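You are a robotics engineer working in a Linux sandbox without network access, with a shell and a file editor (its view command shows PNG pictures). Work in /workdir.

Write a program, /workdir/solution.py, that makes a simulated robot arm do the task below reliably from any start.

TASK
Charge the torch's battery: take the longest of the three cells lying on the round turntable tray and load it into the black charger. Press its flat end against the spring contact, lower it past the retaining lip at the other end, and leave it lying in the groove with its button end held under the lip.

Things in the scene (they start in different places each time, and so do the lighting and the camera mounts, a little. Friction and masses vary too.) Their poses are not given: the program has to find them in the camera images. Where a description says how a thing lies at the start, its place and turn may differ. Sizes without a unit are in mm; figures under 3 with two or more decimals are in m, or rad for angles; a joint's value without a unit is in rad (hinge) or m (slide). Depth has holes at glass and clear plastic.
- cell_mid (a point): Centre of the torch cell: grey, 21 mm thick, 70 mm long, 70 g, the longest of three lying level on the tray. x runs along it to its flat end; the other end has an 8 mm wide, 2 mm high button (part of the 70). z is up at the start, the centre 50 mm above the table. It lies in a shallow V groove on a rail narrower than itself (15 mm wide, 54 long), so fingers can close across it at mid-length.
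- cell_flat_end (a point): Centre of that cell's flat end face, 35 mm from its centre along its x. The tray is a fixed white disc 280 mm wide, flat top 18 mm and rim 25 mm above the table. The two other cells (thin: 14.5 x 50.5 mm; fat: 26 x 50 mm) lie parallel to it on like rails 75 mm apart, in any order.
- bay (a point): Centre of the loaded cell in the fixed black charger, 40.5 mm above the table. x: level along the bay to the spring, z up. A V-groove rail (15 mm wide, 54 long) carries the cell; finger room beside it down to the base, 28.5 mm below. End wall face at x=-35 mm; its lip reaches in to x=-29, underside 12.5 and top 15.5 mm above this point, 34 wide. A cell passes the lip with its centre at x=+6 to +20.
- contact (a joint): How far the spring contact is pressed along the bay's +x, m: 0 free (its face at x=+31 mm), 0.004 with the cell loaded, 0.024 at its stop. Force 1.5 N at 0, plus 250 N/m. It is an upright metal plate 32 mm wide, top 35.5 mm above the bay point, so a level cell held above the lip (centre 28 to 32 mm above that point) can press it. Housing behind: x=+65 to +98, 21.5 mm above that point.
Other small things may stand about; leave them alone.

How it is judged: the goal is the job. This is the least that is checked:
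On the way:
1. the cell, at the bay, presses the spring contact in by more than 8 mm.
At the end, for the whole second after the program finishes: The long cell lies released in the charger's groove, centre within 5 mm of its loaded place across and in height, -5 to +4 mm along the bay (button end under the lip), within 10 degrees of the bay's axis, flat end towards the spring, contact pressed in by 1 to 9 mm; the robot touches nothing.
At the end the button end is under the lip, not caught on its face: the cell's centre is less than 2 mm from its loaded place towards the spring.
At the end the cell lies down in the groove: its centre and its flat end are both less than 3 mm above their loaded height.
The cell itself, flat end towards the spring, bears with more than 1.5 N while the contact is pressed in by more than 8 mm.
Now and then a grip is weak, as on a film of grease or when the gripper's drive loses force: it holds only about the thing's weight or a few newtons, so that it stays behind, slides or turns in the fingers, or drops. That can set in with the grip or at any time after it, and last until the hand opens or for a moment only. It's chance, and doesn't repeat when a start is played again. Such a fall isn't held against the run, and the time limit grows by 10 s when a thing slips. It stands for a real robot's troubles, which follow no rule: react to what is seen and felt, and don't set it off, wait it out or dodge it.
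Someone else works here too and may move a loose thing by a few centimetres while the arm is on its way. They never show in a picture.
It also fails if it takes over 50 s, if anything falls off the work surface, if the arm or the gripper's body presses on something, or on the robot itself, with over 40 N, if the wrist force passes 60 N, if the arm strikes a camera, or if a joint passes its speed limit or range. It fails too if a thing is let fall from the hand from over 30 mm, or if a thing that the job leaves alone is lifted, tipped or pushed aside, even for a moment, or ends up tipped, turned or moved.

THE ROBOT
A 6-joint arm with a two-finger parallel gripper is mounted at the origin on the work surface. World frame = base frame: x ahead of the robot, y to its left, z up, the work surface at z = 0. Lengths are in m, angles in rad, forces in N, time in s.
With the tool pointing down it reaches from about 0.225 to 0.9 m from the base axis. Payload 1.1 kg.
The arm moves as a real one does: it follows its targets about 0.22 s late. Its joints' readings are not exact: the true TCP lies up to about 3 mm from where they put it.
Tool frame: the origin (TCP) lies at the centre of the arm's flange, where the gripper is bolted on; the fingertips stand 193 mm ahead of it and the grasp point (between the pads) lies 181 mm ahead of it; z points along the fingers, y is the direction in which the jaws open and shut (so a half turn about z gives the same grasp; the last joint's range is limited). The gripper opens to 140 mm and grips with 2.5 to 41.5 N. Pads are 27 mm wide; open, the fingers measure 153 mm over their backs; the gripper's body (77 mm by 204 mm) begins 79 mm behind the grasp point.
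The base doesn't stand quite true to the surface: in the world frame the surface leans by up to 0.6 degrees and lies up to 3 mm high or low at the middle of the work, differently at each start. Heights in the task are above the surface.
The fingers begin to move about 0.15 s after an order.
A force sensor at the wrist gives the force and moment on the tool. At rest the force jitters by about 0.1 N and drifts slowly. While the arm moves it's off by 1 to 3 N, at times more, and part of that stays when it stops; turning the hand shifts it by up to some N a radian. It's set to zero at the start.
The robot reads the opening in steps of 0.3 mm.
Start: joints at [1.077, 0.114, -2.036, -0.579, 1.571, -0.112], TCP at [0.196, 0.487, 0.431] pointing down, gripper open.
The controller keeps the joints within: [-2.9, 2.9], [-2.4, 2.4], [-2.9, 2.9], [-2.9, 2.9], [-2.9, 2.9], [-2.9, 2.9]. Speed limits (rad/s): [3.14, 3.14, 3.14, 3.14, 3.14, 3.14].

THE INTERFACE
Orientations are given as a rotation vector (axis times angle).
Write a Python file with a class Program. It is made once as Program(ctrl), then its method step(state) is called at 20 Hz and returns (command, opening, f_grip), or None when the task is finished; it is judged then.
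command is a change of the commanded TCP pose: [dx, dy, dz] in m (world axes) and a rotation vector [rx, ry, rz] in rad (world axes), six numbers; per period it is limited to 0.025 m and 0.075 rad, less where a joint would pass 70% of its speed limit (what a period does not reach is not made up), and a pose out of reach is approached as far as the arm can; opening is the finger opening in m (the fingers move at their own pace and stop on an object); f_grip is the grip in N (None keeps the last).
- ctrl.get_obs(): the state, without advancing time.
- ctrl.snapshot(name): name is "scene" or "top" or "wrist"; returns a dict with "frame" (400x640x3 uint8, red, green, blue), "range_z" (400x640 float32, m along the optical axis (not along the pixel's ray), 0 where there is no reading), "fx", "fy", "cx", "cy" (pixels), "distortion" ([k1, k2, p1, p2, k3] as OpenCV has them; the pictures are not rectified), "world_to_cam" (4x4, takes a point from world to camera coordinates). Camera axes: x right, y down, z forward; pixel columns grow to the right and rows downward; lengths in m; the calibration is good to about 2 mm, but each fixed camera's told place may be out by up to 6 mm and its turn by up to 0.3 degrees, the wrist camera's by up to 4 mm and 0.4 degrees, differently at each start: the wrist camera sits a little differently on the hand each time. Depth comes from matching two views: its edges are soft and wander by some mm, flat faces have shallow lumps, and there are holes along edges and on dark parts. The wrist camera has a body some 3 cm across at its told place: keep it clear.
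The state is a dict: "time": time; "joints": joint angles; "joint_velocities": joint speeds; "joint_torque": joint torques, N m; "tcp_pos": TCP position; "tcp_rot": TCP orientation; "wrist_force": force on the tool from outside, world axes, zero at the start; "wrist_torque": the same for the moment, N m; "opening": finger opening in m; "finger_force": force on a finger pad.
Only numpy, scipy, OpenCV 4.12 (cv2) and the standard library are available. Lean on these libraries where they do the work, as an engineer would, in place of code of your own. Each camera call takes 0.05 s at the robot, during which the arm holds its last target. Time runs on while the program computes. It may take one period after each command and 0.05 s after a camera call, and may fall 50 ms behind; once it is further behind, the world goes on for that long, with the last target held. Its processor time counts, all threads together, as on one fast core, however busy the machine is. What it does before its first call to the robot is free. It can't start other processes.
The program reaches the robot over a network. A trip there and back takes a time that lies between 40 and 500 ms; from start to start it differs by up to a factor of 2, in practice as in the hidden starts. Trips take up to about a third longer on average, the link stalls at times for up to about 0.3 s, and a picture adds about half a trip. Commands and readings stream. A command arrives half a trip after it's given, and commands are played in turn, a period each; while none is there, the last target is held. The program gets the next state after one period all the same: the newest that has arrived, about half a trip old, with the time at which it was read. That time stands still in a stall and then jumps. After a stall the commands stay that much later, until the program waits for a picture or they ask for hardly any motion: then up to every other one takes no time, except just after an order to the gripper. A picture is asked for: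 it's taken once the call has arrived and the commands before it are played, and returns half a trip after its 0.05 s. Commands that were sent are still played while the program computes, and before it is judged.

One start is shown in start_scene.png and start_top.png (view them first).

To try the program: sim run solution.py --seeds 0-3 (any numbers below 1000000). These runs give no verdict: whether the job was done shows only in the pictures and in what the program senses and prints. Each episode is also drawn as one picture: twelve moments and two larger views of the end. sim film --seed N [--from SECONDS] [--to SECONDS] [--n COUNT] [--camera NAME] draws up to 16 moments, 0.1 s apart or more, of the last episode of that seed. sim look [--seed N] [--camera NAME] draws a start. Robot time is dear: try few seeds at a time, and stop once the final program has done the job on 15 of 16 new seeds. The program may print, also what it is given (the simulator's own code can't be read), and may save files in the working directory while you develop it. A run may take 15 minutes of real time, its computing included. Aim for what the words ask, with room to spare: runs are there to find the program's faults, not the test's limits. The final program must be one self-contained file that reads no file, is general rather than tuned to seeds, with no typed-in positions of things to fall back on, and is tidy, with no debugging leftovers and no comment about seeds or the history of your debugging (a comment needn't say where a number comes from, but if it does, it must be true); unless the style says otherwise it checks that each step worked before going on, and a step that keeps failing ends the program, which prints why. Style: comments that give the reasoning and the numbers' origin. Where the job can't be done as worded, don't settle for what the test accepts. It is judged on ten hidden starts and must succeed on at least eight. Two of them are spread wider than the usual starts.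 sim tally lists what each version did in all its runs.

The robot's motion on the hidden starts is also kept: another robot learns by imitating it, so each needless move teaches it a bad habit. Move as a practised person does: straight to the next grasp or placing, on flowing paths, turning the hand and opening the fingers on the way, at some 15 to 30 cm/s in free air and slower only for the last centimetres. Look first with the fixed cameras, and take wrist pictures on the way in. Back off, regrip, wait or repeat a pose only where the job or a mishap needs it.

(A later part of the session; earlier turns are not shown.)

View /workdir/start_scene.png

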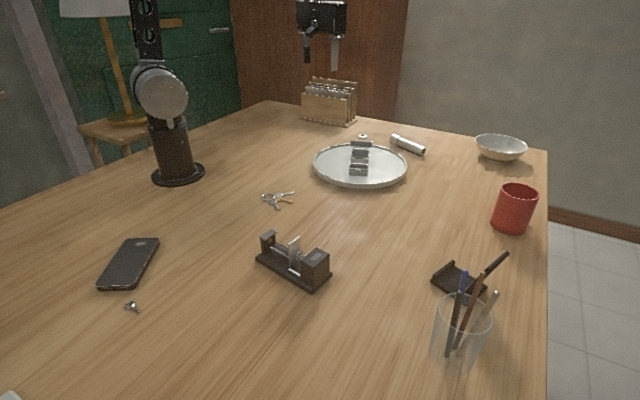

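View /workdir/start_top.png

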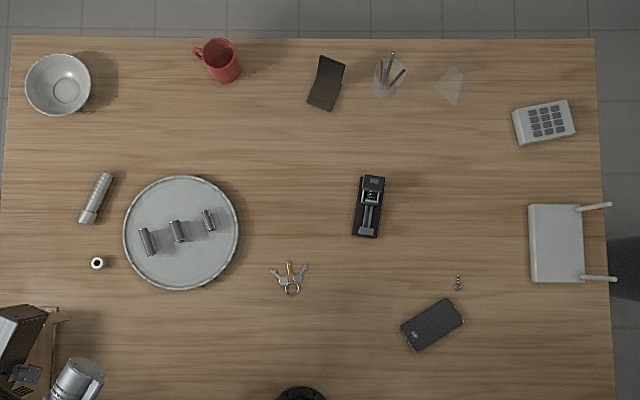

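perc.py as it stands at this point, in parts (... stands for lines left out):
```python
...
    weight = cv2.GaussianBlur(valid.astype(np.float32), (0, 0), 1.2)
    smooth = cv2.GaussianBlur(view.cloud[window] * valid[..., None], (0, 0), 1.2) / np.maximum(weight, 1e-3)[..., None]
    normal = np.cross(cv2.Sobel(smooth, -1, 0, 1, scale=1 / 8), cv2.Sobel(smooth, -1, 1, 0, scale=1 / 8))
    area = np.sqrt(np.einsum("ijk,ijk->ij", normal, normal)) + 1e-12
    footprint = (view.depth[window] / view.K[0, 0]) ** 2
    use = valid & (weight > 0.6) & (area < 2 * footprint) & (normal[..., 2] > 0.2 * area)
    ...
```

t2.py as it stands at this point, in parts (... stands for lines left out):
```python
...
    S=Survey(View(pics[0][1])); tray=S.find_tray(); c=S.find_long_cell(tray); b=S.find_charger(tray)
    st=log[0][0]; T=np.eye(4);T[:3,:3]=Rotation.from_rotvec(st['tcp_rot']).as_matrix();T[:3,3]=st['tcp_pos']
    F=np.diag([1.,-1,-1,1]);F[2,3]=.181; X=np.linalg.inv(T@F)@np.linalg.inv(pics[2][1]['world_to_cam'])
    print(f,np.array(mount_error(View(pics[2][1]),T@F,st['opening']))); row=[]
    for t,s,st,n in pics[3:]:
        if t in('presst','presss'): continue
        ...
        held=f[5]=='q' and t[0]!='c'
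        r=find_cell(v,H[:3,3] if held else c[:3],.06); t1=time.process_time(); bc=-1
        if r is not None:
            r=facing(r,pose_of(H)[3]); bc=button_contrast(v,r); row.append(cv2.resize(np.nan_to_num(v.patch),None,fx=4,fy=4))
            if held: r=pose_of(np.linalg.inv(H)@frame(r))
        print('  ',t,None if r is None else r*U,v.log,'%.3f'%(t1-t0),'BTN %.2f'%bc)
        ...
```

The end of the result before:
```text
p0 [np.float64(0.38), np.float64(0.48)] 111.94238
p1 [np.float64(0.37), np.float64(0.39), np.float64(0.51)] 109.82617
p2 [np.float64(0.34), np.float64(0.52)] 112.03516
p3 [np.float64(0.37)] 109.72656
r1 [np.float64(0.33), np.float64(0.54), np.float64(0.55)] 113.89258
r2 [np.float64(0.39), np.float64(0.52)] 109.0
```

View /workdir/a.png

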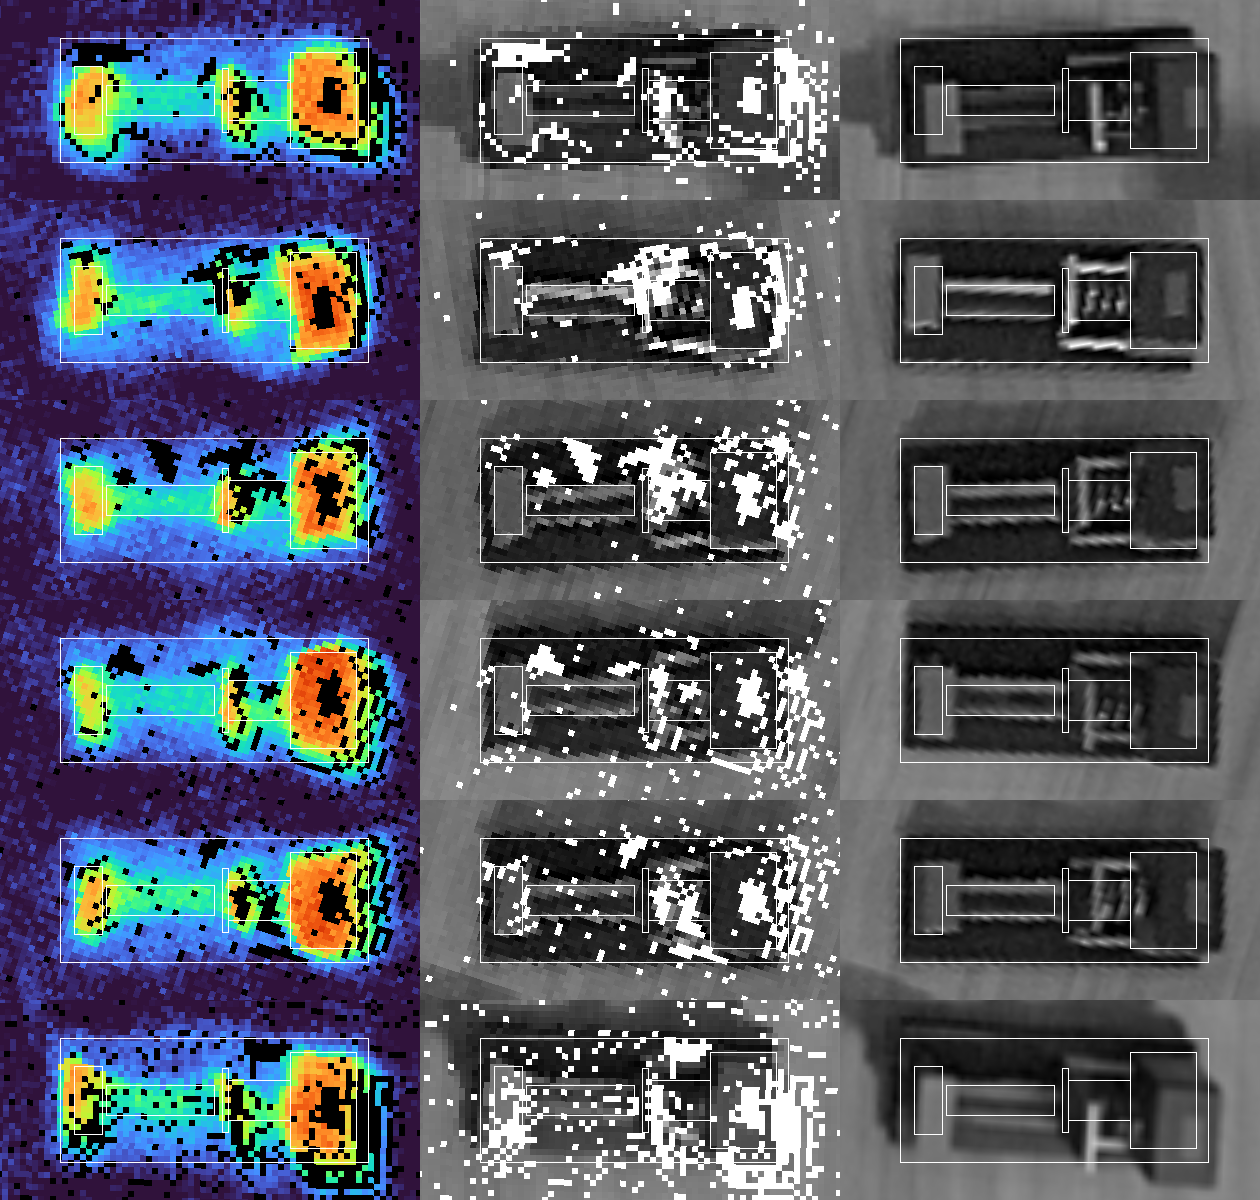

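```bash
cd /workdir; cat > solution.py <<'E'
"""Load the longest cell on the tray into the charger.

The top camera finds the tray, the cell and the charger to about 1 cm. A wrist picture on the way
down fixes the cell and shows which end has the button. A second one, on the way down to the
charger, shows the held cell and the charger together, so that the errors of the camera's mount and
of the arm cancel. The cell then presses the contact in from above the lip, sinks until the groove
is felt, and slides back under the lip. A last picture checks the result.

A pose is (x, y, z, yaw, pitch) in the world; a positive pitch dips its x axis. The hand's frame
sits at the grasp point, with z up the fingers and x towards the wrist camera. A cell's pose is the
middle of its 68 mm body, which is what a camera sees; the cell's own centre is 1 mm behind that.
"""
import cv2
import numpy as np
from scipy import ndimage
from scipy.optimize import least_squares
from scipy.signal.windows import tukey
from scipy.spatial.transform import Rotation

MM = 1e-3
PERIOD = 0.05
UP = np.array([0, 0, 1.0, 0, 0])

# From the task's description.
CELL_R, BODY_HALF, BUTTON = 10.5 * MM, 34 * MM, 2 * MM
TRAY_R, TRAY_FLOOR, CELL_Z, BAY_Z = 140 * MM, 18 * MM, 50 * MM, 40.5 * MM
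LIP_TOP, HOUSING_TOP = 15.5 * MM, 21.5 * MM
GRASP_DEPTH, TIP, PALM = 181 * MM, 12 * MM, 79 * MM
REACH = (0.225, 0.9)
# The charger as boxes in the bay's frame, mm: x from, x to, half width, top. What the description
# leaves out (the base's outline, the housing's width, the lip's and plate's backs, the spring) was
# measured in the pictures.
CHARGER = dict(base=(-50, 102, 31, -28.5), rail=(-27, 27, 7.5, -9), lip=(-43, -29, 17, 15.5),
               spring=(34, 65, 10, 0), plate=(31, 34, 16, 35.5), housing=(65, 98, 24, 21.5))
HOUSING_X = np.mean(CHARGER["housing"][:2]) * MM

# Stations of the cell's centre in the bay's frame.
PRESS_Z = 30 * MM        # middle of the 28 to 32 mm at which it clears the lip and meets the plate
ENTRY_X = -8 * MM        # the flat end comes down 4 mm in front of the free plate
PRESS_X = 13 * MM        # middle of the +6 to +20 mm in which it passes the lip
RELEASE_X = 1.5 * MM     # just short of the end wall: the spring does the rest, not the stiff arm
PRESS_FORCE = 1.5 + 250 * (PRESS_X + 4 * MM)

# Measured on the robot.
SENSOR_LEVER = 0.195     # wrist moment per newton of level force on the held cell, m
PAD_TOP = 45.5 * MM      # the pads end this far above the grasp point (mean of several starts)

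CRUISE, TURN_RATE, RAMP = 0.27, 1.2, 0.4   # m/s, rad/s (the limit is 1.5), s to gather speed
GRIP = 40.0              # near the most there is: the plate's friction tries to turn the cell
LIGHT_GRIP = 6.0         # for setting down: the cell can turn in the fingers until it lies
LOOK_OPENING = 50 * MM   # shows all of the cell, and stays well clear of neighbours 75 mm away
BUTTON_CONTRAST = 0.13   # flat ends measured up to 0.07, button ends 0.18 and more
ATTEMPTS = 6


class Mishap(Exception):
    """A step did not work, but the job can be taken up again from wherever the cell now is."""


class GiveUp(Exception):
    """The job cannot be finished."""


# ------------------------------------------------------------------------------------- geometry

def frame(pose):
    matrix = np.eye(4)
    matrix[:3, :3] = Rotation.from_euler("ZY", pose[3:]).as_matrix()
    matrix[:3, 3] = pose[:3]
    return matrix


def pose_along(point, axis):
    return np.r_[point, np.arctan2(axis[1], axis[0]), -np.arcsin(np.clip(axis[2], -1, 1))]


def pose_of(matrix):
    return pose_along(matrix[:3, 3], matrix[:3, 0])


def compose(pose, local):
    """The world pose of `local`, which is given in the frame of `pose`."""
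    return pose_of(frame(pose) @ frame(local))


def relative(pose, other):
    """The pose `other` as seen in the frame of `pose`."""
    return pose_of(np.linalg.inv(frame(pose)) @ frame(other))


def outof(matrix, points):
    return points @ matrix[:3, :3].T + matrix[:3, 3]


def into(matrix, points):
    return (points - matrix[:3, 3]) @ matrix[:3, :3]


def wrap(angle):
    return (angle + np.pi) % (2 * np.pi) - np.pi


def reverse(pose):
    return np.r_[pose[:3], wrap(pose[3] + np.pi), -pose[4]]


def facing(pose, yaw):
    """The same line, taken the way round that is nearer to `yaw`."""
    return pose if abs(wrap(pose[3] - yaw)) <= np.pi / 2 else reverse(pose)


def height(plane, points):
    return points[..., 2] - points[..., :2] @ plane[:2] - plane[2]


def fit_table(points, level):
    """The plane z = ax + by + c of the table, given its level to within 25 mm."""
    rows = np.c_[points[:, :2], np.ones(len(points))]
    plane = np.array([0, 0, np.median(points[np.abs(points[:, 2] - level) < 25 * MM, 2])])
    for band in (10 * MM, 6 * MM, 4 * MM, 3 * MM):
        near = np.abs(height(plane, points)) < band
        plane = np.linalg.lstsq(rows[near], points[near, 2], rcond=None)[0]
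    return plane


def blobs(mask, least):
    count, labels, stats, _ = cv2.connectedComponentsWithStats(mask.astype(np.uint8))
    return [labels == i for i in range(1, count) if stats[i, cv2.CC_STAT_AREA] >= least]


def despeckle(mask):
    return cv2.morphologyEx(mask.astype(np.uint8), cv2.MORPH_OPEN, np.ones((3, 3), np.uint8))


def bar(points):
    """Centre, yaw and length of an oblong patch; an even bar of length L has variance L*L/12."""
    spread, axes = np.linalg.eigh(np.cov(points[:, :2].T))
    return points[:, :2].mean(0), np.arctan2(axes[1, 1], axes[0, 1]), np.sqrt(12 * spread[1])


# ----------------------------------------------------------------------------------- perception

class View:
    """A rectified picture with the world point of each pixel."""

    def __init__(self, shot, camera=None):
        self.camera = np.linalg.inv(shot["world_to_cam"]) if camera is None else camera
        self.focal = np.array([shot["fx"], shot["fy"]])
        self.centre = np.array([shot["cx"], shot["cy"]])
        lens = np.array([[shot["fx"], 0, shot["cx"]], [0, shot["fy"], shot["cy"]], [0, 0, 1]])
        rows, cols = shot["range_z"].shape
        maps = cv2.initUndistortRectifyMap(lens, np.asarray(shot["distortion"]), None, lens,
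                                           (cols, rows), cv2.CV_32FC1)
        grey = cv2.cvtColor(shot["frame"], cv2.COLOR_RGB2GRAY).astype(np.float32)
        self.grey = cv2.remap(grey, *maps, cv2.INTER_LINEAR)
        self.depth = cv2.remap(shot["range_z"], *maps, cv2.INTER_NEAREST)
        self.valid = self.depth > 0
        u = ((np.arange(cols) - shot["cx"]) / shot["fx"]).astype(np.float32)
        v = ((np.arange(rows) - shot["cy"]) / shot["fy"]).astype(np.float32)
        local = cv2.merge([self.depth * u, self.depth * v[:, None], self.depth])
        self.cloud = cv2.transform(local, self.camera[:3])

    def project(self, points):
        local = into(self.camera, points)
        return local[..., :2] / local[..., 2:] * self.focal + self.centre, local[..., 2]

    def sample(self, image, points, order=1):
        """The image's values where the world points appear; NaN outside the picture."""
        pixels = self.project(points)[0]
        return ndimage.map_coordinates(image, [pixels[..., 1], pixels[..., 0]], order=order, cval=np.nan)

    def window(self, point, radius):
        """The part of the picture that shows a ball around a world point."""
        pixel, depth = self.project(point)
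        size = radius / max(depth, radius) * self.focal
        (left, top), (right, bottom) = np.maximum([pixel - size, pixel + size], 0).astype(int)
        return np.s_[top:bottom, left:right]

    def points(self, window=np.s_[:, :]):
        return self.cloud[window][self.valid[window]]


class Survey:
    """A height map of the table from the top camera.

    That camera's depth can be out by over 15 mm as a whole, so heights are taken above the table
    as it sees it, and what it finds is put on z = 0, which is within about 7 mm of the truth.
    """
    STEP, SPAN = 3 * MM, 1.0   # one pixel covers about 2.4 mm

    def __init__(self, view):
        self.view = view
        self.plane = fit_table(view.points(np.s_[::4, ::4]), 0)
        points = view.points()
        self.heights = np.full((int(2 * self.SPAN / self.STEP) + 1,) * 2, np.nan, np.float32)
        self.heights[self.index(points[:, 0], points[:, 1])] = height(self.plane, points)
        # What is over 220 mm high is the arm itself; the median drops stray pixels at its outline.
        solid = cv2.medianBlur(np.nan_to_num(self.heights), 3)
        arm = cv2.dilate((solid > 0.22).astype(np.uint8), np.ones((9, 9), np.uint8))
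        tall = (solid > 30 * MM) & (arm == 0)
        self.obstacles = np.c_[np.argwhere(tall) * self.STEP - self.SPAN, solid[tall]][::3]

    def index(self, x, y):
        return tuple(np.clip(np.rint((c + self.SPAN) / self.STEP), 0, len(self.heights) - 1).astype(int)
                     for c in (x, y))

    def find_tray(self):
        """The centre of the widest disc that fits into what stands above the table."""
        raised = ((self.heights > TRAY_FLOOR / 2) & (self.heights < 80 * MM)).astype(np.uint8)
        raised = cv2.morphologyEx(raised, cv2.MORPH_CLOSE, np.ones((5, 5), np.uint8))
        _, radius, _, (j, i) = cv2.minMaxLoc(cv2.distanceTransform(raised, cv2.DIST_L2, 5))
        if abs(radius * self.STEP - TRAY_R) > 25 * MM:
            raise Mishap("the top camera shows no tray")
        return np.r_[np.array([i, j]) * self.STEP - self.SPAN, TRAY_FLOOR]

    def find_long_cell(self, tray):
        window = self.view.window(tray, TRAY_R)
        cloud = self.view.cloud[window]
        mask = (self.view.valid[window] & (height(self.plane, cloud) > CELL_Z - CELL_R)
                & (np.linalg.norm(cloud[..., :2] - tray[:2], axis=-1) < TRAY_R - 10 * MM))
        centre, yaw, length = max((bar(cloud[blob]) for blob in blobs(mask, 40)),
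                                  key=lambda found: found[2], default=(None, None, 0))
        if length < 58 * MM:   # the other two are 50 mm long
            raise Mishap("the top camera shows no long cell on the tray")
        return np.r_[centre, CELL_Z, yaw, 0]

    def find_charger(self, tray):
        """Turn the charger's height profile about each patch as high as its housing.

        Places in the plane are complex numbers here, so that a turn is a product.
        """
        x, y = np.meshgrid(np.arange(-62, 117, 3.0), np.arange(-42, 43, 3.0), indexing="ij")
        model = np.zeros_like(x)
        for start, end, half, top in CHARGER.values():   # this camera fattens things and blurs them
            model[(x >= start - 2) & (x < end + 2) & (np.abs(y) <= half + 2)] = BAY_Z + top * MM
        model = ndimage.gaussian_filter(model, 1.3)[::2, ::2].ravel()
        spots = (x + 1j * y)[::2, ::2].ravel() * MM - HOUSING_X

        def best(centre, yaw, shifts, turns):
            centres = centre + (shifts[:, None] + 1j * shifts).ravel() * MM
            yaws = yaw + np.radians(turns)
            places = centres[:, None, None] + np.exp(1j * yaws)[:, None] * spots
            error = np.abs(self.heights[self.index(places.real, places.imag)] - model)
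            cost = np.nan_to_num(np.minimum(error, 30 * MM), nan=8 * MM).mean(-1)   # holes are neutral
            i, j = np.unravel_index(cost.argmin(), cost.shape)
            return cost[i, j], centres[i], yaws[j]

        level = np.abs(self.heights - BAY_Z - HOUSING_TOP) < 10 * MM
        _, _, stats, centres = cv2.connectedComponentsWithStats(level.astype(np.uint8))
        centres = (centres[1:][stats[1:, cv2.CC_STAT_AREA] > 25] * self.STEP - self.SPAN) @ [1j, 1]
        fits = [best(centre, 0, np.zeros(1), np.arange(0, 360, 6))
                for centre in centres if abs(centre - tray[:2] @ [1, 1j]) > TRAY_R]
        for keep, shifts, turns in ((3, np.arange(-8, 9, 4), np.arange(-9, 10, 3)),
                                    (1, np.arange(-2, 3), np.arange(-3, 4))):
            fits.sort(key=lambda fit: fit[0])
            fits = [best(centre, yaw, shifts, turns) for _, centre, yaw in fits[:keep]]
        if not fits or fits[0][0] > 9 * MM:
            raise Mishap("the top camera shows no charger")
        _, centre, yaw = fits[0]
        bay = centre - HOUSING_X * np.exp(1j * yaw)
        return np.r_[bay.real, bay.imag, BAY_Z, wrap(yaw), 0]

    def clearance(self, path):
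        """The lowest safe height of the grasp point at each place of a path."""
        distance = np.linalg.norm(path[:, None] - self.obstacles[:, :2], axis=-1)
        # Within 50 mm pass the fingers and a held cell, within 125 mm the gripper's body.
        below = np.select([distance < 50 * MM, distance < 125 * MM], [TIP, -PALM], -np.inf)
        return np.max(self.obstacles[:, 2] + below, axis=1, initial=TRAY_FLOOR + 30 * MM) + 20 * MM


def newcomers(before, now):
    """Poses of cell-sized things that a fixed camera sees now and did not see at first."""
    plane = fit_table(now.points(np.s_[::4, ::4]), 0)
    heights = height(plane, now.cloud)
    mask = now.valid & (before.depth - now.depth > 9 * MM) & (heights > 7 * MM) & (heights < 90 * MM)
    found = []
    for blob in blobs(despeckle(mask), 40):
        centre, yaw, length = bar(now.cloud[blob])
        if 40 * MM < length < 100 * MM:
            found.append(np.r_[centre, max(np.percentile(heights[blob], 90) - CELL_R, CELL_R), yaw, 0])
    return found


def find_cell(view, near, radius, shortest=57 * MM):
    """The long cell's pose (either way round) within `radius` of a point, or None.

    Each surface point votes for the place one cell radius beneath it along its normal. Flat things
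    spread their votes evenly; a cylinder of that radius piles them up on its axis, wherever it lies
    and whatever it touches.
    """
    window = view.window(near, radius)
    valid = view.valid[window]
    if valid.sum() < 100:
        return None
    weight = cv2.GaussianBlur(valid.astype(np.float32), (0, 0), 1.2)
    smooth = cv2.GaussianBlur(view.cloud[window] * valid[..., None], (0, 0), 1.2)
    smooth /= np.maximum(weight, 1e-3)[..., None]
    normal = np.cross(cv2.Sobel(smooth, -1, 0, 1, scale=1 / 8), cv2.Sobel(smooth, -1, 1, 0, scale=1 / 8))
    area = np.sqrt(np.einsum("ijk,ijk->ij", normal, normal)) + 1e-12
    square_on = (view.depth[window] / view.focal[0]) ** 2
    use = valid & (weight > 0.6) & (area < 2 * square_on) & (normal[..., 2] > 0.2 * area)
    points, area = view.cloud[window][use], area[use]
    votes = smooth[use] - CELL_R * normal[use] / area[:, None]

    step = 1.5 * MM
    size = int(2 * radius / step)
    index = np.floor((votes[:, :2] - near[:2] + radius) / step).astype(int)
    inside = ((index >= 0) & (index < size)).all(1)
    points, votes, index = points[inside], votes[inside], index[inside] @ [size, 1]
    density = np.bincount(index, area[inside], size * size).reshape(size, size) / step ** 2
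    dense = (cv2.GaussianBlur(density, (0, 0), 0.8) > 2.2).astype(np.uint8)   # a plane gives 1
    dense = cv2.morphologyEx(dense, cv2.MORPH_CLOSE, np.ones((3, 3), np.uint8))
    lines = [votes[blob.ravel()[index]] for blob in blobs(dense, 25)]
    for line in sorted(lines, key=lambda line: np.linalg.norm(line.mean(0) - near))[:12]:
        fitted = cv2.fitLine(line[::len(line) // 200 + 1], cv2.DIST_HUBER, MM, 0.001, 0.01)
        axis, centre = fitted.reshape(2, 3).astype(float)
        cell = fit_cell(view, points, centre, axis, shortest)
        if cell is not None:
            return cell
    return None


def fit_cell(view, points, centre, axis, shortest):
    """Fit the cylinder near a line and find its ends; None unless it has the long cell's shape."""
    side = np.cross(view.camera[:3, 3] - centre, axis)
    side /= np.linalg.norm(side)
    axes = np.array([axis, side, np.cross(axis, side)])
    x, y, z = axes @ (points - centre).T / MM
    # Only the strip that faces the camera: depth is smeared towards the outline.
    core = np.flatnonzero((np.abs(x) < 25) & (z > 5) & (np.abs(np.hypot(y, z) - CELL_R / MM) < 3))
    if len(core) < 100:
        return None
    x, y, z = (c[core[::len(core) // 600 + 1]] for c in (x, y, z))
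    fit = least_squares(lambda p: np.hypot(y - p[0] - p[2] * x, z - p[1] - p[3] * x) - CELL_R / MM,
                        np.zeros(4), loss="soft_l1", f_scale=0.3, x_scale=[1, 1, 0.05, 0.05], ftol=1e-3)
    centre, axis = centre + fit.x[:2] @ axes[1:] * MM, axis + fit.x[2:] @ axes[1:]
    axis /= np.linalg.norm(axis)

    along = np.arange(-80, 80.1, 0.25) * MM
    crest = centre + CELL_R * axes[2] + along[:, None, None] * axis + np.arange(-2, 3)[:, None] * MM * side
    seen = view.sample(view.depth, crest, 0)
    on_cell = (np.abs(seen - view.project(crest)[1]) < 2.5 * MM).sum(1) > (seen > 0).sum(1) / 2
    runs, count = ndimage.label(ndimage.binary_closing(on_cell, np.ones(21)))   # bridges 5 mm holes
    if count == 0 or np.median(np.abs(fit.fun)) > 0.8:
        return None
    first, last = along[runs == np.bincount(runs)[1:].argmax() + 1][[0, -1]]
    if not shortest < last - first < 75 * MM:   # the body measures 63 to 68 mm this way
        return None
    return pose_along(centre + axis * (first + last) / 2, axis)


def button_contrast(view, cell):
    """How much darker than all four sides the darkest spot is in the middle of the cell's +x end.

    The end faces mirror the bright floor. A button's side mirrors the dark gripper and shows as a
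    spot on the face, whereas a flat end is even, and its dark rim is an arc with no walls around it.
    """
    matrix = frame(cell)
    end, side = outof(matrix, np.array([BODY_HALF, 0, 0])), matrix[:3, 1]
    sight = view.camera[:3, 3] - end
    up = np.cross(sight / np.linalg.norm(sight), side)
    a, b = np.meshgrid(np.arange(-10, 10.1, 0.5), np.arange(-6, 6.1, 0.5))
    patch = view.sample(view.grey, end + (a[..., None] * side + b[..., None] * up) * MM)
    patch = cv2.blur(np.nan_to_num(patch), (5, 1))
    wall = np.min([ndimage.maximum_filter1d(patch, 2 * reach + 1, axis, origin=way * reach)
                   for axis, reach in ((0, 2), (1, 5)) for way in (-1, 1)], axis=0)
    return ((wall - patch) / np.maximum(wall, 30))[(np.abs(a) <= 2.5) & (np.abs(b) <= 1.5)].max()


def fit_bay(view, guess):
    """The bay's pose from a wrist picture, or None.

    The housing's top gives the place. The base's long sides, which stay in sight beside the fingers,
    give the turn: first from depth, which shadows cannot fool, then from the sharper grey picture.
    """
    plane = fit_table(view.points(view.window(guess[:3], 0.15))[::11], guess[2] - BAY_Z)
    window = view.window(outof(frame(guess), np.array([HOUSING_X, 0, HOUSING_TOP])), 55 * MM)
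    cloud = view.cloud[window]
    level = view.valid[window] & (np.abs(height(plane, cloud) - BAY_Z - HOUSING_TOP) < 3 * MM)
    tops = blobs(despeckle(level), 300)
    if not tops:
        return None
    top = cloud[max(tops, key=np.sum)]
    centre, size, _ = cv2.minAreaRect(top[:, :2] / MM)
    start, end, half, _ = CHARGER["housing"]
    if np.abs(np.sort(size) - [end - start, 2 * half]).max() > 7:
        return None
    above = np.median(height(plane, top)) - HOUSING_TOP

    def bay(p):   # p: the housing's shift across in mm, and the yaw
        axis = np.array([np.cos(p[1]), np.sin(p[1])])
        xy = (centre + p[0] * np.array([-axis[1], axis[0]])) * MM - HOUSING_X * axis
        return np.r_[xy, plane @ np.r_[xy, 1] + above, p[1], -plane[:2] @ axis]

    _, _, half, base_top = CHARGER["base"]
    spots = np.array([(x, way * half, base_top - 1) for x in range(-44, 54, 2) for way in (-1, 1)]) * MM
    outward = np.sign(spots) * [0, 1, 0]
    p = np.array([0, guess[3]])
    for by_depth, reach in ((True, 10), (False, 2.5)):
        matrix = frame(bay(p))
        steps = np.arange(-reach, reach + 0.1, 0.25) * MM
        probes = outof(matrix, spots[:, None] + steps[:, None] * outward[:, None])
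        beyond = view.sample(view.depth, probes, 0) - view.project(probes)[1]
        read = beyond > -0.1
        use = ~(read & (beyond < -15 * MM)).any(1) & (read.mean(1) > 0.5)   # not behind a finger
        if by_depth:   # the table lies 12 mm below the base's top
            edge = steps[0] + (~(beyond > 5 * MM)).sum(1) * 0.25 * MM
        else:          # the dark base against the wood: the steepest relative rise
            shade = np.log(np.nan_to_num(view.sample(view.grey, probes)) + 10)
            edge = steps[ndimage.gaussian_filter1d(shade, 2, axis=1, order=1).argmax(1)]
        if use.sum() < 20:
            return None
        found = outof(matrix, spots + edge[:, None] * outward)[use]
        p = least_squares(lambda p: np.r_[(into(frame(bay(p)), found) - spots[use])[:, 1] / MM, [p[0]] * 10],
                          p, loss="soft_l1", f_scale=0.4, x_scale=[1, 0.01], ftol=1e-3).x
    return bay(p)


def contact_travel(view, bay):
    """How far the contact is pressed in, from where the plate's top is seen; None if it is not."""
    start, end, half, top = CHARGER["plate"]
    x, y, z = into(frame(bay), view.points(view.window(bay[:3], 80 * MM))).T / MM
    crest = (np.abs(z - top) < 5) & (np.abs(y) < half - 3) & (x > start - 8) & (x < end + 28)
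    return (np.median(x[crest]) - (start + end) / 2) * MM if crest.sum() > 20 else None


def mount_error(view, hand, opening):
    """Where the open fingers appear in the hand's frame, less where they are.

    The pads' faces give the error across the jaws, and the ledge where they end that in height.
    Along the cell the grasp is forgiving, so that part is left.
    """
    x, y, z = into(hand, view.points()).T
    face = (np.abs(x) < 7 * MM) & (np.abs(np.abs(y) - opening / 2) < 8 * MM)
    pads = [y[face & (z > 5 * MM) & (z < 35 * MM) & (way * y > 0)] for way in (-1, 1)]
    if min(map(len, pads)) < 50:
        raise Mishap("the wrist camera does not see the fingers")
    right, left = map(np.median, pads)
    behind = np.abs(y - (left + right) / 2) - (left - right) / 2
    ledge = z[face & (np.abs(z - PAD_TOP) < 8 * MM) & (behind > 0.7 * MM) & (behind < 1.7 * MM)]
    return np.array([0, (left + right) / 2, np.median(ledge) - PAD_TOP if len(ledge) > 30 else 0])


def plan_grasp(view, hand, cell, obstacles):
    """Find room for the fingers: the hand's pose in the cell's frame and the opening, or None.

    On a rail that is straight across the middle. A fallen cell is taken higher up, so that the tips
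    clear the floor, or by its ends if it has rolled against something.
    """
    window = view.window(cell[:3], 70 * MM)
    steep = cv2.morphologyEx(view.depth[window], cv2.MORPH_GRADIENT, np.ones((3, 3), np.uint8)) > 4 * MM
    points = view.cloud[window][view.valid[window] & ~steep]
    x, _, z = into(frame(hand), points).T
    points = points[(np.abs(x) > 17 * MM) | (z < -TIP - 3 * MM)]   # not the fingers themselves
    near, far = (into(frame(cell), p).T / MM for p in (points, obstacles))
    options = []
    for by_ends, half in enumerate((CELL_R / MM, (BODY_HALF + BUTTON) / MM)):
        along, across = by_ends, 1 - by_ends
        if ((np.abs(far[along]) < 42) & (np.abs(far[across]) < 105) & (far[2] > PALM / MM)).any():
            continue   # the gripper's body, 77 by 204 mm, would land on something
        for shift in (0, 6, -6):
            for gap in (14, 7):
                # A finger is 27 mm wide and 6.5 mm thick; 2 to 3 mm are added all round.
                out = np.abs(near[across]) - half - gap
                under = np.sort(near[2][(np.abs(near[along] - shift) < 16) & (out > -3) & (out < 9)])
                floor = under[-10] if len(under) >= 10 else -np.inf
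                raised = max(floor + TIP / MM + 2, 0)
                if raised < 11:   # the tips must get past the cell's axis
                    local = np.array([0, 0, min(raised, 10) * MM, by_ends * np.pi / 2, 0])
                    local[along] = shift * MM
                    cost = raised + 15 * by_ends + abs(shift) / 3 + (gap < 10)
                    options.append((cost, local, 2 * (half + gap) * MM))
    return min(options, key=lambda option: option[0])[1:] if options else None


# --------------------------------------------------------------------------------------- motion

class Arm:
    """Moves the hand by smooth strokes that overlap, so that corners round off and a correction
    from a picture blends into the motion that is under way."""
    TOOL = Rotation.from_euler("x", np.pi)

    def __init__(self, state):
        self.state = state
        self.sent = state["tcp_pos"], Rotation.from_rotvec(state["tcp_rot"])
        self.pose = self.measured()
        self.plan = np.zeros((0, 5))   # the change of pose in each period to come
        self.opening, self.grip = state["opening"], GRIP
        # The hand stands a little to one side of the plane that the first joint turns.
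        x, y = state["tcp_pos"][:2]
        self.offset = np.hypot(x, y) * np.sin(np.arctan2(y, x) - state["joints"][0])

    def hand_frame(self):
        matrix = np.eye(4)
        matrix[:3, :3] = (Rotation.from_rotvec(self.state["tcp_rot"]) * self.TOOL).as_matrix()
        matrix[:3, 3] = self.state["tcp_pos"] - GRASP_DEPTH * matrix[:3, 2]
        return matrix

    def measured(self):
        return pose_of(self.hand_frame())

    def goal(self):
        return self.pose + self.plan.sum(0)

    def neutral_yaw(self, pose):
        """The hand's yaw at that place with the last joint at zero."""
        return np.arctan2(pose[1], pose[0]) - np.arcsin(self.offset / max(np.hypot(*pose[:2]), REACH[0]))

    def can_turn(self, pose):
        """Whether the last joint keeps 0.25 rad from its stop, where the arm would leave its path."""
        return abs(wrap(pose[3] - self.neutral_yaw(pose))) < 2.65

    def way_to(self, pose):
        """The change from the end of the plan to `pose`, turning the way the last joint allows."""
        if not (REACH[0] < np.hypot(*pose[:2]) < REACH[1] and self.can_turn(pose)):
            raise GiveUp(f"the arm cannot reach {np.round(pose, 3)}")
        neutral = self.neutral_yaw(pose)
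        return np.r_[pose[:3], neutral + wrap(pose[3] - neutral), pose[4]] - self.goal()

    @staticmethod
    def duration(change):
        flat_out = max(np.linalg.norm(change[:3]) / CRUISE, np.linalg.norm(change[3:]) / TURN_RATE)
        return flat_out + RAMP if flat_out > RAMP else 2 * np.sqrt(flat_out * RAMP)

    def stroke(self, change, seconds=None, overlap=np.inf):
        """Add a stroke that begins `overlap` seconds before the plan ends (by default at once)."""
        count = max(round((self.duration(change) if seconds is None else seconds) / PERIOD), 1)
        first = round(max(len(self.plan) - overlap / PERIOD, 0))
        speed = tukey(count + 2, min(2 * RAMP / (count * PERIOD), 1))[1:-1]
        self.plan = np.pad(self.plan, ((0, max(first + count - len(self.plan), 0)), (0, 0)))
        self.plan[first:first + count] += np.outer(speed / speed.sum(), change)

    def creep(self, change, speed):
        """Add an even, slow motion that takes over as the plan ends."""
        count = int(np.linalg.norm(change[:3]) / speed / PERIOD) + 1
        first = max(len(self.plan) - 3, 0)
        self.plan = np.pad(self.plan, ((0, max(first + count - len(self.plan), 0)), (0, 0)))
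        self.plan[first:first + count] += change / count

    def halt(self):
        self.plan = self.plan[:0]

    def give_way(self):
        """Stop at a contact: the target runs ahead of the arm, so take it back to the arm's height."""
        self.halt()
        self.stroke(UP * max(self.measured()[2] - self.pose[2], 0), 2 * PERIOD)

    def tick(self):
        if len(self.plan):
            self.pose, self.plan = self.pose + self.plan[0], self.plan[1:]
        hand = Rotation.from_euler("ZY", self.pose[3:])
        place, turn = self.pose[:3] + hand.apply([0, 0, GRASP_DEPTH]), hand * self.TOOL
        command = np.r_[place - self.sent[0], (turn * self.sent[1].inv()).as_rotvec()]
        self.sent = place, turn
        return command, self.opening, self.grip

    def play(self, leave=0.0, watch=lambda: False):
        """Play the plan but for its last `leave` seconds. True if `watch` cut it short."""
        while len(self.plan) > round(leave / PERIOD):
            if watch():
                return True
            yield self.tick()
        return False

    def wait(self, done, seconds):
        """Carry on until `done`, for at most that long. True if it came about."""
        for _ in range(round(seconds / PERIOD)):
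            if done():
                return True
            yield self.tick()
        return done()

    def arrive(self, within, watch=lambda: False):
        """Play the plan until the arm is near its end. True if `watch` cut it short."""
        def near():
            return np.linalg.norm((self.measured() - self.goal())[:3]) < within

        yield from self.wait(lambda: watch() or near(), len(self.plan) * PERIOD + 1.5)
        return watch()


# -------------------------------------------------------------------------------------- the job

class Program:
    def __init__(self, ctrl):
        self.ctrl = ctrl
        self.arm = self.job = None
        self.cell = None      # where the cell is thought to be, x towards what is thought its flat end
        self.fallen = False   # it may be rolling, and which end is which is no longer known
        self.held = None      # the cell's pose in the hand's frame
        self.width = None     # the opening when the fingers closed on it

    def step(self, state):
        if self.job is None:
            self.arm, self.job = Arm(state), self.work()
        self.arm.state = state
        try:
            return next(self.job, None)
        except GiveUp as reason:
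            print(f"Giving up: {reason}.")
            return None

    def work(self):
        self.look_around()
        for _ in range(ATTEMPTS):
            try:
                yield from self.pick()
                yield from self.bring_to_bay()
                yield from self.insert()
                yield from self.withdraw()
                print("The cell is loaded.")
                return
            except Mishap as mishap:
                print(f"{self.arm.state['time']:.1f} s: {mishap}.")
        raise GiveUp(f"{ATTEMPTS} attempts failed")

    # Seeing and feeling.

    def look_around(self):
        """Find everything with the fixed cameras, and calibrate the wrist camera on the fingers."""
        for _ in range(3):
            try:
                self.first_shots = {name: self.ctrl.snapshot(name) for name in ("top", "scene")}
                self.survey = Survey(View(self.first_shots["top"]))
                self.tray = self.survey.find_tray()
                # Either end may be the flat one; the far one is looked at first, as that turns the wrist least.
                self.cell = facing(self.survey.find_long_cell(self.tray), 0)
                self.rail_yaw = self.cell[3]
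                self.bay = self.survey.find_charger(self.tray)
                view, hand = View(self.ctrl.snapshot("wrist")), self.arm.hand_frame()
                self.told_mount = np.linalg.inv(hand) @ view.camera
                self.mount = self.told_mount.copy()
                self.mount[:3, 3] -= mount_error(view, hand, self.arm.state["opening"])
                return
            except Mishap as mishap:
                reason = mishap
        raise GiveUp(reason)

    def look(self):
        """A wrist picture, and the hand's pose at the moment it was taken."""
        shot = self.ctrl.snapshot("wrist")
        hand = np.linalg.inv(self.told_mount @ shot["world_to_cam"])
        return View(shot, hand @ self.mount), hand

    def see_held(self, view, hand):
        """The cell's pose in the hand's frame, or None if it is not seen between the pads."""
        cell = find_cell(view, hand[:3, 3], 60 * MM, shortest=50 * MM)
        if cell is None:
            return None
        held = facing(pose_of(np.linalg.inv(hand) @ frame(cell)), 0)
        if abs(held[1]) > 4 * MM:
            return None
        return held * [1, 1, 1, 0, 1]   # the flat pads set its yaw better than the picture does

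    def zero_sensor(self):
        self.zero = self.arm.state["wrist_force"], self.arm.state["wrist_torque"]

    def support(self):
        """The upward force on the hand."""
        return (self.arm.state["wrist_force"] - self.zero[0])[2]

    def spring_force(self):
        """The contact's push on the cell, from the wrist moment: far steadier than the force."""
        return (self.arm.state["wrist_torque"] - self.zero[1]) @ frame(self.bay)[:3, 1] / SENSOR_LEVER

    def watch_grip(self):
        """Fingers that close further have lost the cell."""
        if self.arm.state["opening"] < self.width - 5 * MM:
            self.arm.halt()
            self.cell = np.r_[self.arm.measured()[:2], self.cell[2], self.arm.measured()[3] + self.held[3], 0]
            self.fallen = True
            raise Mishap("the cell slipped out of the fingers")
        return False

    def in_bay(self, cell):
        """Whether the cell lies along the bay, flat end first, with its middle below the pressing height."""
        x, y, z, yaw, _ = relative(self.bay, cell)
        return abs(x) < 25 * MM and abs(y) < 7 * MM and -5 * MM < z < PRESS_Z - 3 * MM and abs(yaw) < 0.25

    def hand_for(self, cell):
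        """The hand's pose that puts the held cell at `cell`."""
        return pose_of(frame(cell) @ np.linalg.inv(frame(self.held)))

    def station(self, x, z, pitch=0.0):
        """The hand's pose that puts the held cell's centre at x and z in the bay's frame."""
        return self.hand_for(compose(self.bay, [x + BUTTON / 2, 0, z, 0, pitch]))

    # Moves that several steps share.

    def travel(self, goal, watch=lambda: False):
        """One arc over whatever stands in between. It returns while the hand still sinks towards
        `goal`, which is the moment for a picture."""
        start, change = self.arm.goal(), self.arm.way_to(goal)
        share = np.linspace(0.02, 1, 25)
        safe = self.survey.clearance(start[:2] + share[:, None] * change[:2])
        distance = np.linalg.norm(change[:2])
        first = max(start[2], safe.max()) if distance > 15 * MM or abs(change[3]) > 0.3 else start[2]
        last = max(goal[2] + min(distance / 4, 30 * MM), np.max(first + (safe - first) / share))
        rise, drop = UP * (first - start[2]), UP * (goal[2] - last)
        if distance <= 15 * MM and abs(change[3]) <= 0.3:
            self.arm.stroke(change)
        else:
            self.arm.stroke(rise)
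            self.arm.stroke(change - rise - drop, overlap=0.5 * self.arm.duration(rise) if rise.any() else np.inf)
            self.arm.stroke(drop, max(self.arm.duration(drop), 0.55), overlap=0.35)
        yield from self.arm.play(0.15, watch)

    def descend(self, goal, seconds=0.65):
        """Plan the last stretch down to `goal`, with the sideways correction done first."""
        change = self.arm.way_to(goal)
        axis = np.r_[frame(goal)[:3, 2], 0, 0]
        down = axis * (change @ axis)
        self.arm.stroke(change - down, max(self.arm.duration(change - down), 0.35))
        self.arm.stroke(down, seconds, overlap=0.35)

    def release(self, opening):
        self.arm.opening, self.arm.grip = opening, GRIP
        if not (yield from self.arm.wait(lambda: self.arm.state["opening"] > opening - 8 * MM, 2.0)):
            raise GiveUp("the fingers do not open")

    # The steps.

    def pick(self):
        """Take the cell across its middle, flat end towards the wrist camera."""
        view, hand, flat_first = yield from self.approach()
        plan = plan_grasp(view, pose_of(hand), self.cell, self.survey.obstacles)
        if plan is None:
            raise GiveUp("there is no room for the fingers where the cell lies")
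        local, opening = plan
        grasp = compose(self.cell, local)
        if not self.arm.can_turn(grasp):
            grasp = reverse(grasp)
        if not flat_first:
            self.cell = reverse(self.cell)
        self.held = relative(grasp, self.cell)

        self.arm.opening = opening
        self.zero_sensor()
        self.descend(grasp)
        if (yield from self.arm.arrive(4 * MM, lambda: self.support() > 8)):
            self.arm.halt()
            self.arm.stroke(UP * 50 * MM)
            yield from self.arm.play()
            raise Mishap("a finger met something on the way down")
        # The fingers start late enough for the arm to finish its last millimetres meanwhile.
        self.arm.opening = 0.0
        self.zero_sensor()
        firm = yield from self.arm.wait(lambda: self.arm.state["finger_force"] > GRIP / 2, 1.3)
        self.width = self.arm.state["opening"]
        expected = 2 * BODY_HALF + BUTTON if local[3] else 2 * CELL_R
        if not firm or abs(self.width - expected) > 3 * MM:
            yield from self.release(opening)
            raise Mishap("the fingers missed the cell" if firm else "the grip is weak")
        if abs(self.held[3]) > 0.3:
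            yield from self.set_on_tray()
            raise Mishap("the cell could not be taken the right way round, so it was turned on the tray")

    def approach(self):
        """Come over the cell and see it there. Returns the picture, the hand's frame in it, and
        whether the x axis of self.cell, which points to the camera's side, ends in the flat end."""
        self.arm.opening = LOOK_OPENING
        other_end = None   # the contrast at the opposite end, once that has looked like the button
        for _ in range(8):
            if not self.arm.can_turn(self.cell):
                self.cell = reverse(self.cell)
            offset = relative(self.cell, self.arm.goal())
            astride = np.linalg.norm(offset[:3]) < 25 * MM and abs(offset[3]) < 0.3 and not self.fallen
            if not astride:
                yield from self.travel(compose(self.cell, UP * 40 * MM))
            view, hand = self.look()
            seen = self.spot(view, self.cell[:3], 75 * MM)
            if seen is None:
                yield from self.search()
                continue
            seen = facing(seen, self.cell[3])
            moved = np.linalg.norm((seen - self.cell)[:2])
            self.cell = seen
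            if self.in_bay(seen) and not self.fallen:
                return view, hand, True   # its end is hidden by the plate, and it has not been turned
            if moved > (3 * MM if self.fallen else 45 * MM) or abs(relative(seen, pose_of(hand))[3]) > 0.4:
                continue   # still rolling, or seen from too far aside to judge its end
            self.fallen = False
            contrast = button_contrast(view, seen)
            if contrast < (BUTTON_CONTRAST if other_end is None else other_end):
                return view, hand, True
            if not self.arm.can_turn(reverse(seen)):
                return view, hand, False
            self.cell, other_end = reverse(seen), contrast
        raise Mishap("the cell was not found at rest")

    def spot(self, view, near, radius):
        """Find the cell. In the charger the plate and the lip may hide 20 mm of its length."""
        at_bay = np.linalg.norm((near - self.bay[:3])[:2]) < 40 * MM and radius < 0.1
        return find_cell(view, near, radius, 45 * MM if at_bay else 57 * MM)

    def search(self):
        """Find a cell that has left its place: the wrist camera sees below the hand, and the fixed
        cameras, by what has changed since their first pictures, see the rest of the table."""
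        self.fallen = True
        here = np.r_[self.cell[:2], 0.17, self.arm.goal()[3], 0]
        for _ in range(3):
            found = [cell for name, first in self.first_shots.items()
                     for cell in newcomers(View(first), View(self.ctrl.snapshot(name)))]
            if not found:
                yield from self.travel(here)
                seen = find_cell(self.look()[0], np.r_[here[:2], CELL_R], 0.2)
                found = [] if seen is None else [seen]
            if found:
                nearest = min(found, key=lambda cell: np.linalg.norm((cell - self.cell)[:2]))
                self.cell = facing(nearest, self.cell[3])
                return
            here = here + UP * 60 * MM
        raise GiveUp("the cell is nowhere to be seen")

    def bring_to_bay(self):
        """Carry the cell over, measure it against the charger, and plan its way down to the plate."""
        taken_in_bay = self.in_bay(self.cell)
        if not taken_in_bay:
            # 60 mm up the fingertips clear the plate by 12 mm, more than the survey's error.
            yield from self.travel(self.station(ENTRY_X - 6 * MM, 60 * MM), self.watch_grip)
        for _ in range(3):
            view, hand = self.look()
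            bay, held = fit_bay(view, self.bay), self.see_held(view, hand)
            if held is not None and (bay is not None or taken_in_bay):
                break
            yield from self.arm.wait(self.watch_grip, 0.3)
        if bay is None and not taken_in_bay:
            raise GiveUp("the wrist camera does not recognise the charger")
        self.bay = self.bay if taken_in_bay else bay
        self.watch_grip()
        # Further off centre or askew than this, a finger would meet the lip or the plate.
        if held is None or abs(held[0]) > 10 * MM or abs(held[4]) > 0.3:
            yield from self.set_on_tray()
            raise Mishap("the cell had shifted in the fingers, so it was set down")
        self.held = held
        if not taken_in_bay:
            self.zero_sensor()
            self.descend(self.station(ENTRY_X, PRESS_Z), 0.6)

    def insert(self):
        """Press the contact in, lower the cell past the lip, and let it slide under it."""
        arm = self.arm
        x, _, z, _, pitch = relative(self.bay, compose(arm.goal(), self.held))
        # A cell that starts tilted in the bay is pressed as it lies, a little up so as not to drag.
        if z < PRESS_Z - 2 * MM:
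            z += 1 * MM + (PRESS_X - x) * max(-np.tan(pitch), 0)
        arm.stroke(arm.way_to(self.station(PRESS_X, z, pitch)), 0.7, overlap=0.2)
        if (yield from arm.arrive(3 * MM, lambda: self.watch_grip() or self.support() > 12)):
            arm.give_way()
            yield from self.leave_in_bay("the cell met something on its way to the contact")
        # 2 N too little would be 8 mm too little, of which 3 mm are still to come.
        feel_spring = self.spring_force() > PRESS_FORCE - 2
        if not feel_spring:
            yield from self.check_hold("the cell slid in the fingers instead of pressing the contact")

        rubbing = []   # the plate's friction on the way down, against which the groove must stand out

        def landed():
            self.watch_grip()
            above = relative(self.bay, compose(arm.measured(), self.held))[2]
            if above > 2.5 * MM or not rubbing:
                rubbing.append(self.support())
            return self.support() > min(np.median(rubbing[-6:]) + 3, 12)

        def spring_lost():
            return feel_spring and self.spring_force() < PRESS_FORCE - 2.5

        arm.stroke(arm.way_to(self.station(PRESS_X, 1 * MM)), 0.9)
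        arm.creep(UP * -4 * MM, 4 * MM)
        while (yield from arm.arrive(0.7 * MM, lambda: landed() or spring_lost())) and not landed():
            yield from self.check_hold("the spring pushed the cell back through the fingers")
            feel_spring = False
        arm.give_way()
        if relative(self.bay, compose(arm.measured(), self.held))[2] > 2.5 * MM:
            yield from self.leave_in_bay("the cell stopped above the groove")

        arm.stroke(np.r_[frame(self.bay)[:3, 0], 0, 0] * (RELEASE_X - PRESS_X), 0.5)
        yield from arm.arrive(1.5 * MM, self.watch_grip)

    def check_hold(self, complaint):
        """The spring feels too weak: let a picture tell a slip from a drift of the sensor."""
        held = self.see_held(*self.look())
        if held is None or np.linalg.norm((held - self.held)[:3]) > 2.5 * MM or abs(held[4] - self.held[4]) > 0.1:
            self.arm.halt()
            yield from self.leave_in_bay(complaint)

    def leave_in_bay(self, complaint):
        """A grip that has slipped is not trusted again, so put the cell down right here for a new one.

        If its tail is already below the lip's top, the charger holds it. Otherwise it is laid with the
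        tail on the lip and the flat end in the groove, where it slopes by 27 degrees.
        """
        yield from self.arm.arrive(1.5 * MM, self.watch_grip)
        held = self.see_held(*self.look())
        if held is not None:
            self.held = held
        self.cell = compose(self.arm.goal(), self.held)
        tail = into(frame(self.bay), outof(frame(self.cell), np.array([-BODY_HALF, 0, -CELL_R])))
        if tail[2] > LIP_TOP - 5 * MM and tail[0] < CHARGER["lip"][1] * MM or tail[2] > LIP_TOP:
            _, _, z, _, pitch = relative(self.bay, self.cell)
            self.arm.stroke(self.arm.way_to(self.station(-6 * MM, z, pitch)), 0.4)
            rest = self.station(-6 * MM, 15.5 * MM, np.radians(27))
            self.cell = compose(rest, self.held)
            self.arm.stroke(self.arm.way_to(np.r_[rest[:4], min(rest[4], np.radians(30))]), 1.0, overlap=0.1)
            yield from self.arm.play(0.8, self.watch_grip)
            self.arm.grip = LIGHT_GRIP
            if (yield from self.arm.arrive(1.5 * MM, lambda: self.watch_grip() or self.support() > 12)):
                self.arm.give_way()
        yield from self.release(LOOK_OPENING)
        raise Mishap(complaint)

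    def set_on_tray(self):
        """Lay the cell on the tray's free part, 80 mm from the row of rails, turned so that it can be
        taken again the right way round. The rim keeps it from rolling away."""
        rail = np.array([np.cos(self.rail_yaw), np.sin(self.rail_yaw), 0])
        spot = min((self.tray + way * 80 * MM * rail for way in (-1, 1)),
                   key=lambda spot: abs(np.hypot(*spot[:2]) - np.mean(REACH)))
        places = [np.r_[spot[:2], TRAY_FLOOR + CELL_R, self.rail_yaw + turn, 0]
                  for turn in np.radians([90, -90, 60, -60, 120, -120])]
        self.held = self.held * [1, 1, 1, 1, 0]   # a light grip lets the floor level it
        place = next(place for place in places
                     if self.arm.can_turn(place) and self.arm.can_turn(self.hand_for(place)))
        goal = self.hand_for(place)
        yield from self.travel(goal + UP * 50 * MM, self.watch_grip)
        view, _ = self.look()
        floor = fit_table(view.points(view.window(spot, 60 * MM)), TRAY_FLOOR + 15 * MM) @ np.r_[spot[:2], 1]
        goal[2] = floor + max(CELL_R - self.held[2], TIP + 1.5 * MM)
        self.arm.grip = LIGHT_GRIP
        self.zero_sensor()
        self.descend(goal, 1.2)
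        if (yield from self.arm.arrive(1 * MM, lambda: self.watch_grip() or self.support() > 12)):
            self.arm.give_way()
        yield from self.release(self.width + 16 * MM)
        self.cell, self.fallen = np.r_[place[:2], floor + CELL_R, place[3:]], True
        self.arm.stroke(UP * 40 * MM)
        yield from self.arm.play()

    def withdraw(self):
        """Let go, lift the hand clear, and see that the cell lies in the groove and under the lip."""
        self.cell = compose(self.arm.goal(), self.held)
        yield from self.release(40 * MM)
        self.arm.stroke(UP * 60 * MM)
        yield from self.arm.play()
        for _ in range(3):
            view, _ = self.look()
            seen = self.spot(view, self.bay[:3], 60 * MM)
            travel = contact_travel(view, self.bay)
            if seen is not None and travel is not None:
                break
            yield from self.arm.wait(lambda: False, 0.2)
        else:
            raise Mishap("the cell is not seen in the charger")
        self.cell = facing(seen, self.bay[3])
        _, y, z, yaw, pitch = relative(self.bay, self.cell)
        # Loaded, the contact is 4 mm in; with the cell caught on the lip's face it is 8 mm or more.
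        if z + BODY_HALF * abs(pitch) > 2.3 * MM or abs(y) > 3 * MM or abs(yaw) > 0.1 or not MM < travel < 6.5 * MM:
            raise Mishap("the cell is not lying under the lip")
E
cat > dev_tail.py <<'E'

# ---------------- development harness (not part of the solution)
import pickle, os, time, builtins
np.set_printoptions(precision=1, suppress=True, linewidth=200)
U=np.array([1e3,1e3,1e3,57.3,57.3])
_P=Program; NOTES=[]
def note(*a):
    s=' '.join(str(x) for x in a); NOTES.append(s); print(s)
def spy(name,fmt):
    f=globals()[name]
    def g(*a,**k):
        r=f(*a,**k); note('   ',name,fmt(r) if r is not None else None); return r
    globals()[name]=g
spy('find_cell',lambda r:r*U); spy('fit_bay',lambda r:r*U); spy('button_contrast',lambda r:round(r,3)); spy('contact_travel',lambda r:round(r*1e3,1)); spy('mount_error',lambda r:r*1e3)
spy('plan_grasp',lambda r:(r[0]*U,round(r[1],3))); spy('newcomers',lambda r:[c*U for c in r])
class Spy:
    def __init__(s,c,p): s.c=c; s.p=p
    def snapshot(s,n):
        x=s.c.snapshot(n); s.p.pics.append((n,x,len(s.p.log),s.p.phase)); return x
class Program(_P):
    def __init__(s,c):
        s.log=[]; s.pics=[]; s.phase=''; s.count={}; _P.__init__(s,Spy(c,s))
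    def inject(s,r): return r
    def step(s,st):
        r=_P.step(s,st)
        if r is not None: r=s.inject(r)
        s.log.append((st,s.arm.pose.copy(),s.arm.measured(),s.phase,getattr(s,'bay',None),s.held,r))
        if r is None:
            if s.cell is not None and hasattr(s,'bay'): note('final cell in bay',relative(s.bay,s.cell)*U)
            x,y=(s.tray[:2]*1e3).astype(int) if hasattr(s,'tray') else (0,0)
            name=f'/workdir/data/{TAG}_{x}_{y}.pkl'; print(name)
            pickle.dump((s.log,s.pics,NOTES),open(name,'wb'))
        return r
def phase(n):
    f=getattr(_P,n)
    def g(s,*a,**k):
        old=s.phase; s.phase=n; s.count[n]=s.count.get(n,0)+1; s.t0=s.arm.state['time']
        note('%.2f'%s.arm.state['time'],n,'held',None if s.held is None else s.held*U, *(('cell',s.cell*U,'bay',s.bay*U) if n=='pick' else ()))
        r=yield from f(s,*a,**k); s.phase=old; return r
    setattr(Program,n,g)
for n in ('pick','bring_to_bay','insert','withdraw','leave_in_bay','set_on_tray','search','check_hold'): phase(n)
E
cat > mk.sh <<'E'
#!/bin/bash
# mk.sh TAG [inject file]
(cat solution.py; echo "TAG='$1'"; cat dev_tail.py; [ -n "$2" ] && cat $2) > dev.py
E
chmod +x mk.sh
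cat > t4.py <<'E'
from solution import *
import solution,pickle,glob,time
np.set_printoptions(precision=2,suppress=True,linewidth=200)
U=np.array([1e3,1e3,1e3,57.3,57.3])
for f in sorted(glob.glob('data/[q]?.pkl')):
    log,pics,o=pickle.load(open(f,'rb'))
    S=Survey(View(pics[0][1])); tray=S.find_tray(); c=S.find_long_cell(tray); b=S.find_charger(tray); print(f,c*U,b*U,len(S.obstacles))
    A=Arm(log[0][0]); X=np.linalg.inv(A.hand_frame())@View(pics[2][1]).camera
    for t,s,st,n in pics[3:]:
        v=View(s); H=v.camera@np.linalg.inv(X)
        if t in('b140','b100','b70','press'):
            bb=fit_bay(v,b); print(t,bb*U,contact_travel(v,bb))
        if t in ('c120','c85','c50'):
            cc=find_cell(v,c[:3],.075); print(t,cc*U,plan_grasp(v,pose_of(H),cc,S.obstacles))
E
python3 t4.py
```

```text
data/q0.pkl [548.28 160.96  50.   140.28   0.  ] [ 472.6  -151.62   40.5   -21.      0.  ] 1203
c120 [543.31 163.09  51.5  -40.5    0.36] (array([0., 0., 0., 0., 0.]), 0.049)
c85 [543.78 162.93  51.43 -40.38   0.21] (array([0., 0., 0., 0., 0.]), 0.049)
c50 [543.71 162.77  51.43 -39.72  -0.22] (array([0., 0., 0., 0., 0.]), 0.049)
b140 [ 463.32 -148.36   39.5   -19.63   -0.04] 0.0009849121180916854
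b100 [ 463.03 -147.87   39.5   -19.81   -0.04] 0.0013514656441023832
b70 [ 463.29 -147.88   39.48  -19.65   -0.04] 0.0005634307612177594
press [ 462.78 -147.96   39.5   -19.76   -0.05] 0.00785279677859264
data/q1.pkl [ 558.34 -119.35   50.   -161.77    0.  ] [605.21 161.94  40.5   -2.     0.  ] 1191
c120 [ 566.58 -124.13   51.74   15.53    0.15] (array([0., 0., 0., 0., 0.]), 0.049)
c85 [ 566.83 -123.91   51.69   16.08    0.46] (array([0., 0., 0., 0., 0.]), 0.049)
c50 [ 566.6  -124.06   51.5    15.27   -0.04] (array([-0.01,  0.  ,  0.  ,  0.  ,  0.  ]), 0.049)
b140 [606.4  158.32  41.51  -3.17   0.52] 0.0012340161082500813
b100 [606.46 158.38  41.45  -3.25   0.53] 0.000989439403038098
b70 [606.65 158.29  41.35  -3.23   0.53] 0.001129368051316817
press [606.78 157.94  41.45  -3.37   0.54] 0.015131811051317634
data/q2.pkl [691.17 127.78  50.   135.32   0.  ] [ 481.66 -173.66   40.5    10.      0.  ] 1421
c120 [683.98 127.51  55.77 -39.94   0.51] (array([0., 0., 0., 0., 0.]), 0.049)
c85 [683.76 127.33  55.73 -39.82   0.1 ] (array([0., 0., 0., 0., 0.]), 0.049)
c50 [683.56 127.17  55.78 -40.3    0.17] (array([0., 0., 0., 0., 0.]), 0.049)
b140 [ 471.79 -172.16   44.34   11.61   -0.18] 0.0011142358581163307
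b100 [ 471.63 -172.08   44.36   11.34   -0.16] 0.0011119394862753253
b70 [ 471.58 -172.23   44.39   11.31   -0.15] 0.0013396768080219772
press [ 471.55 -172.54   44.39   11.13   -0.15] 0.0069644586498878456
```

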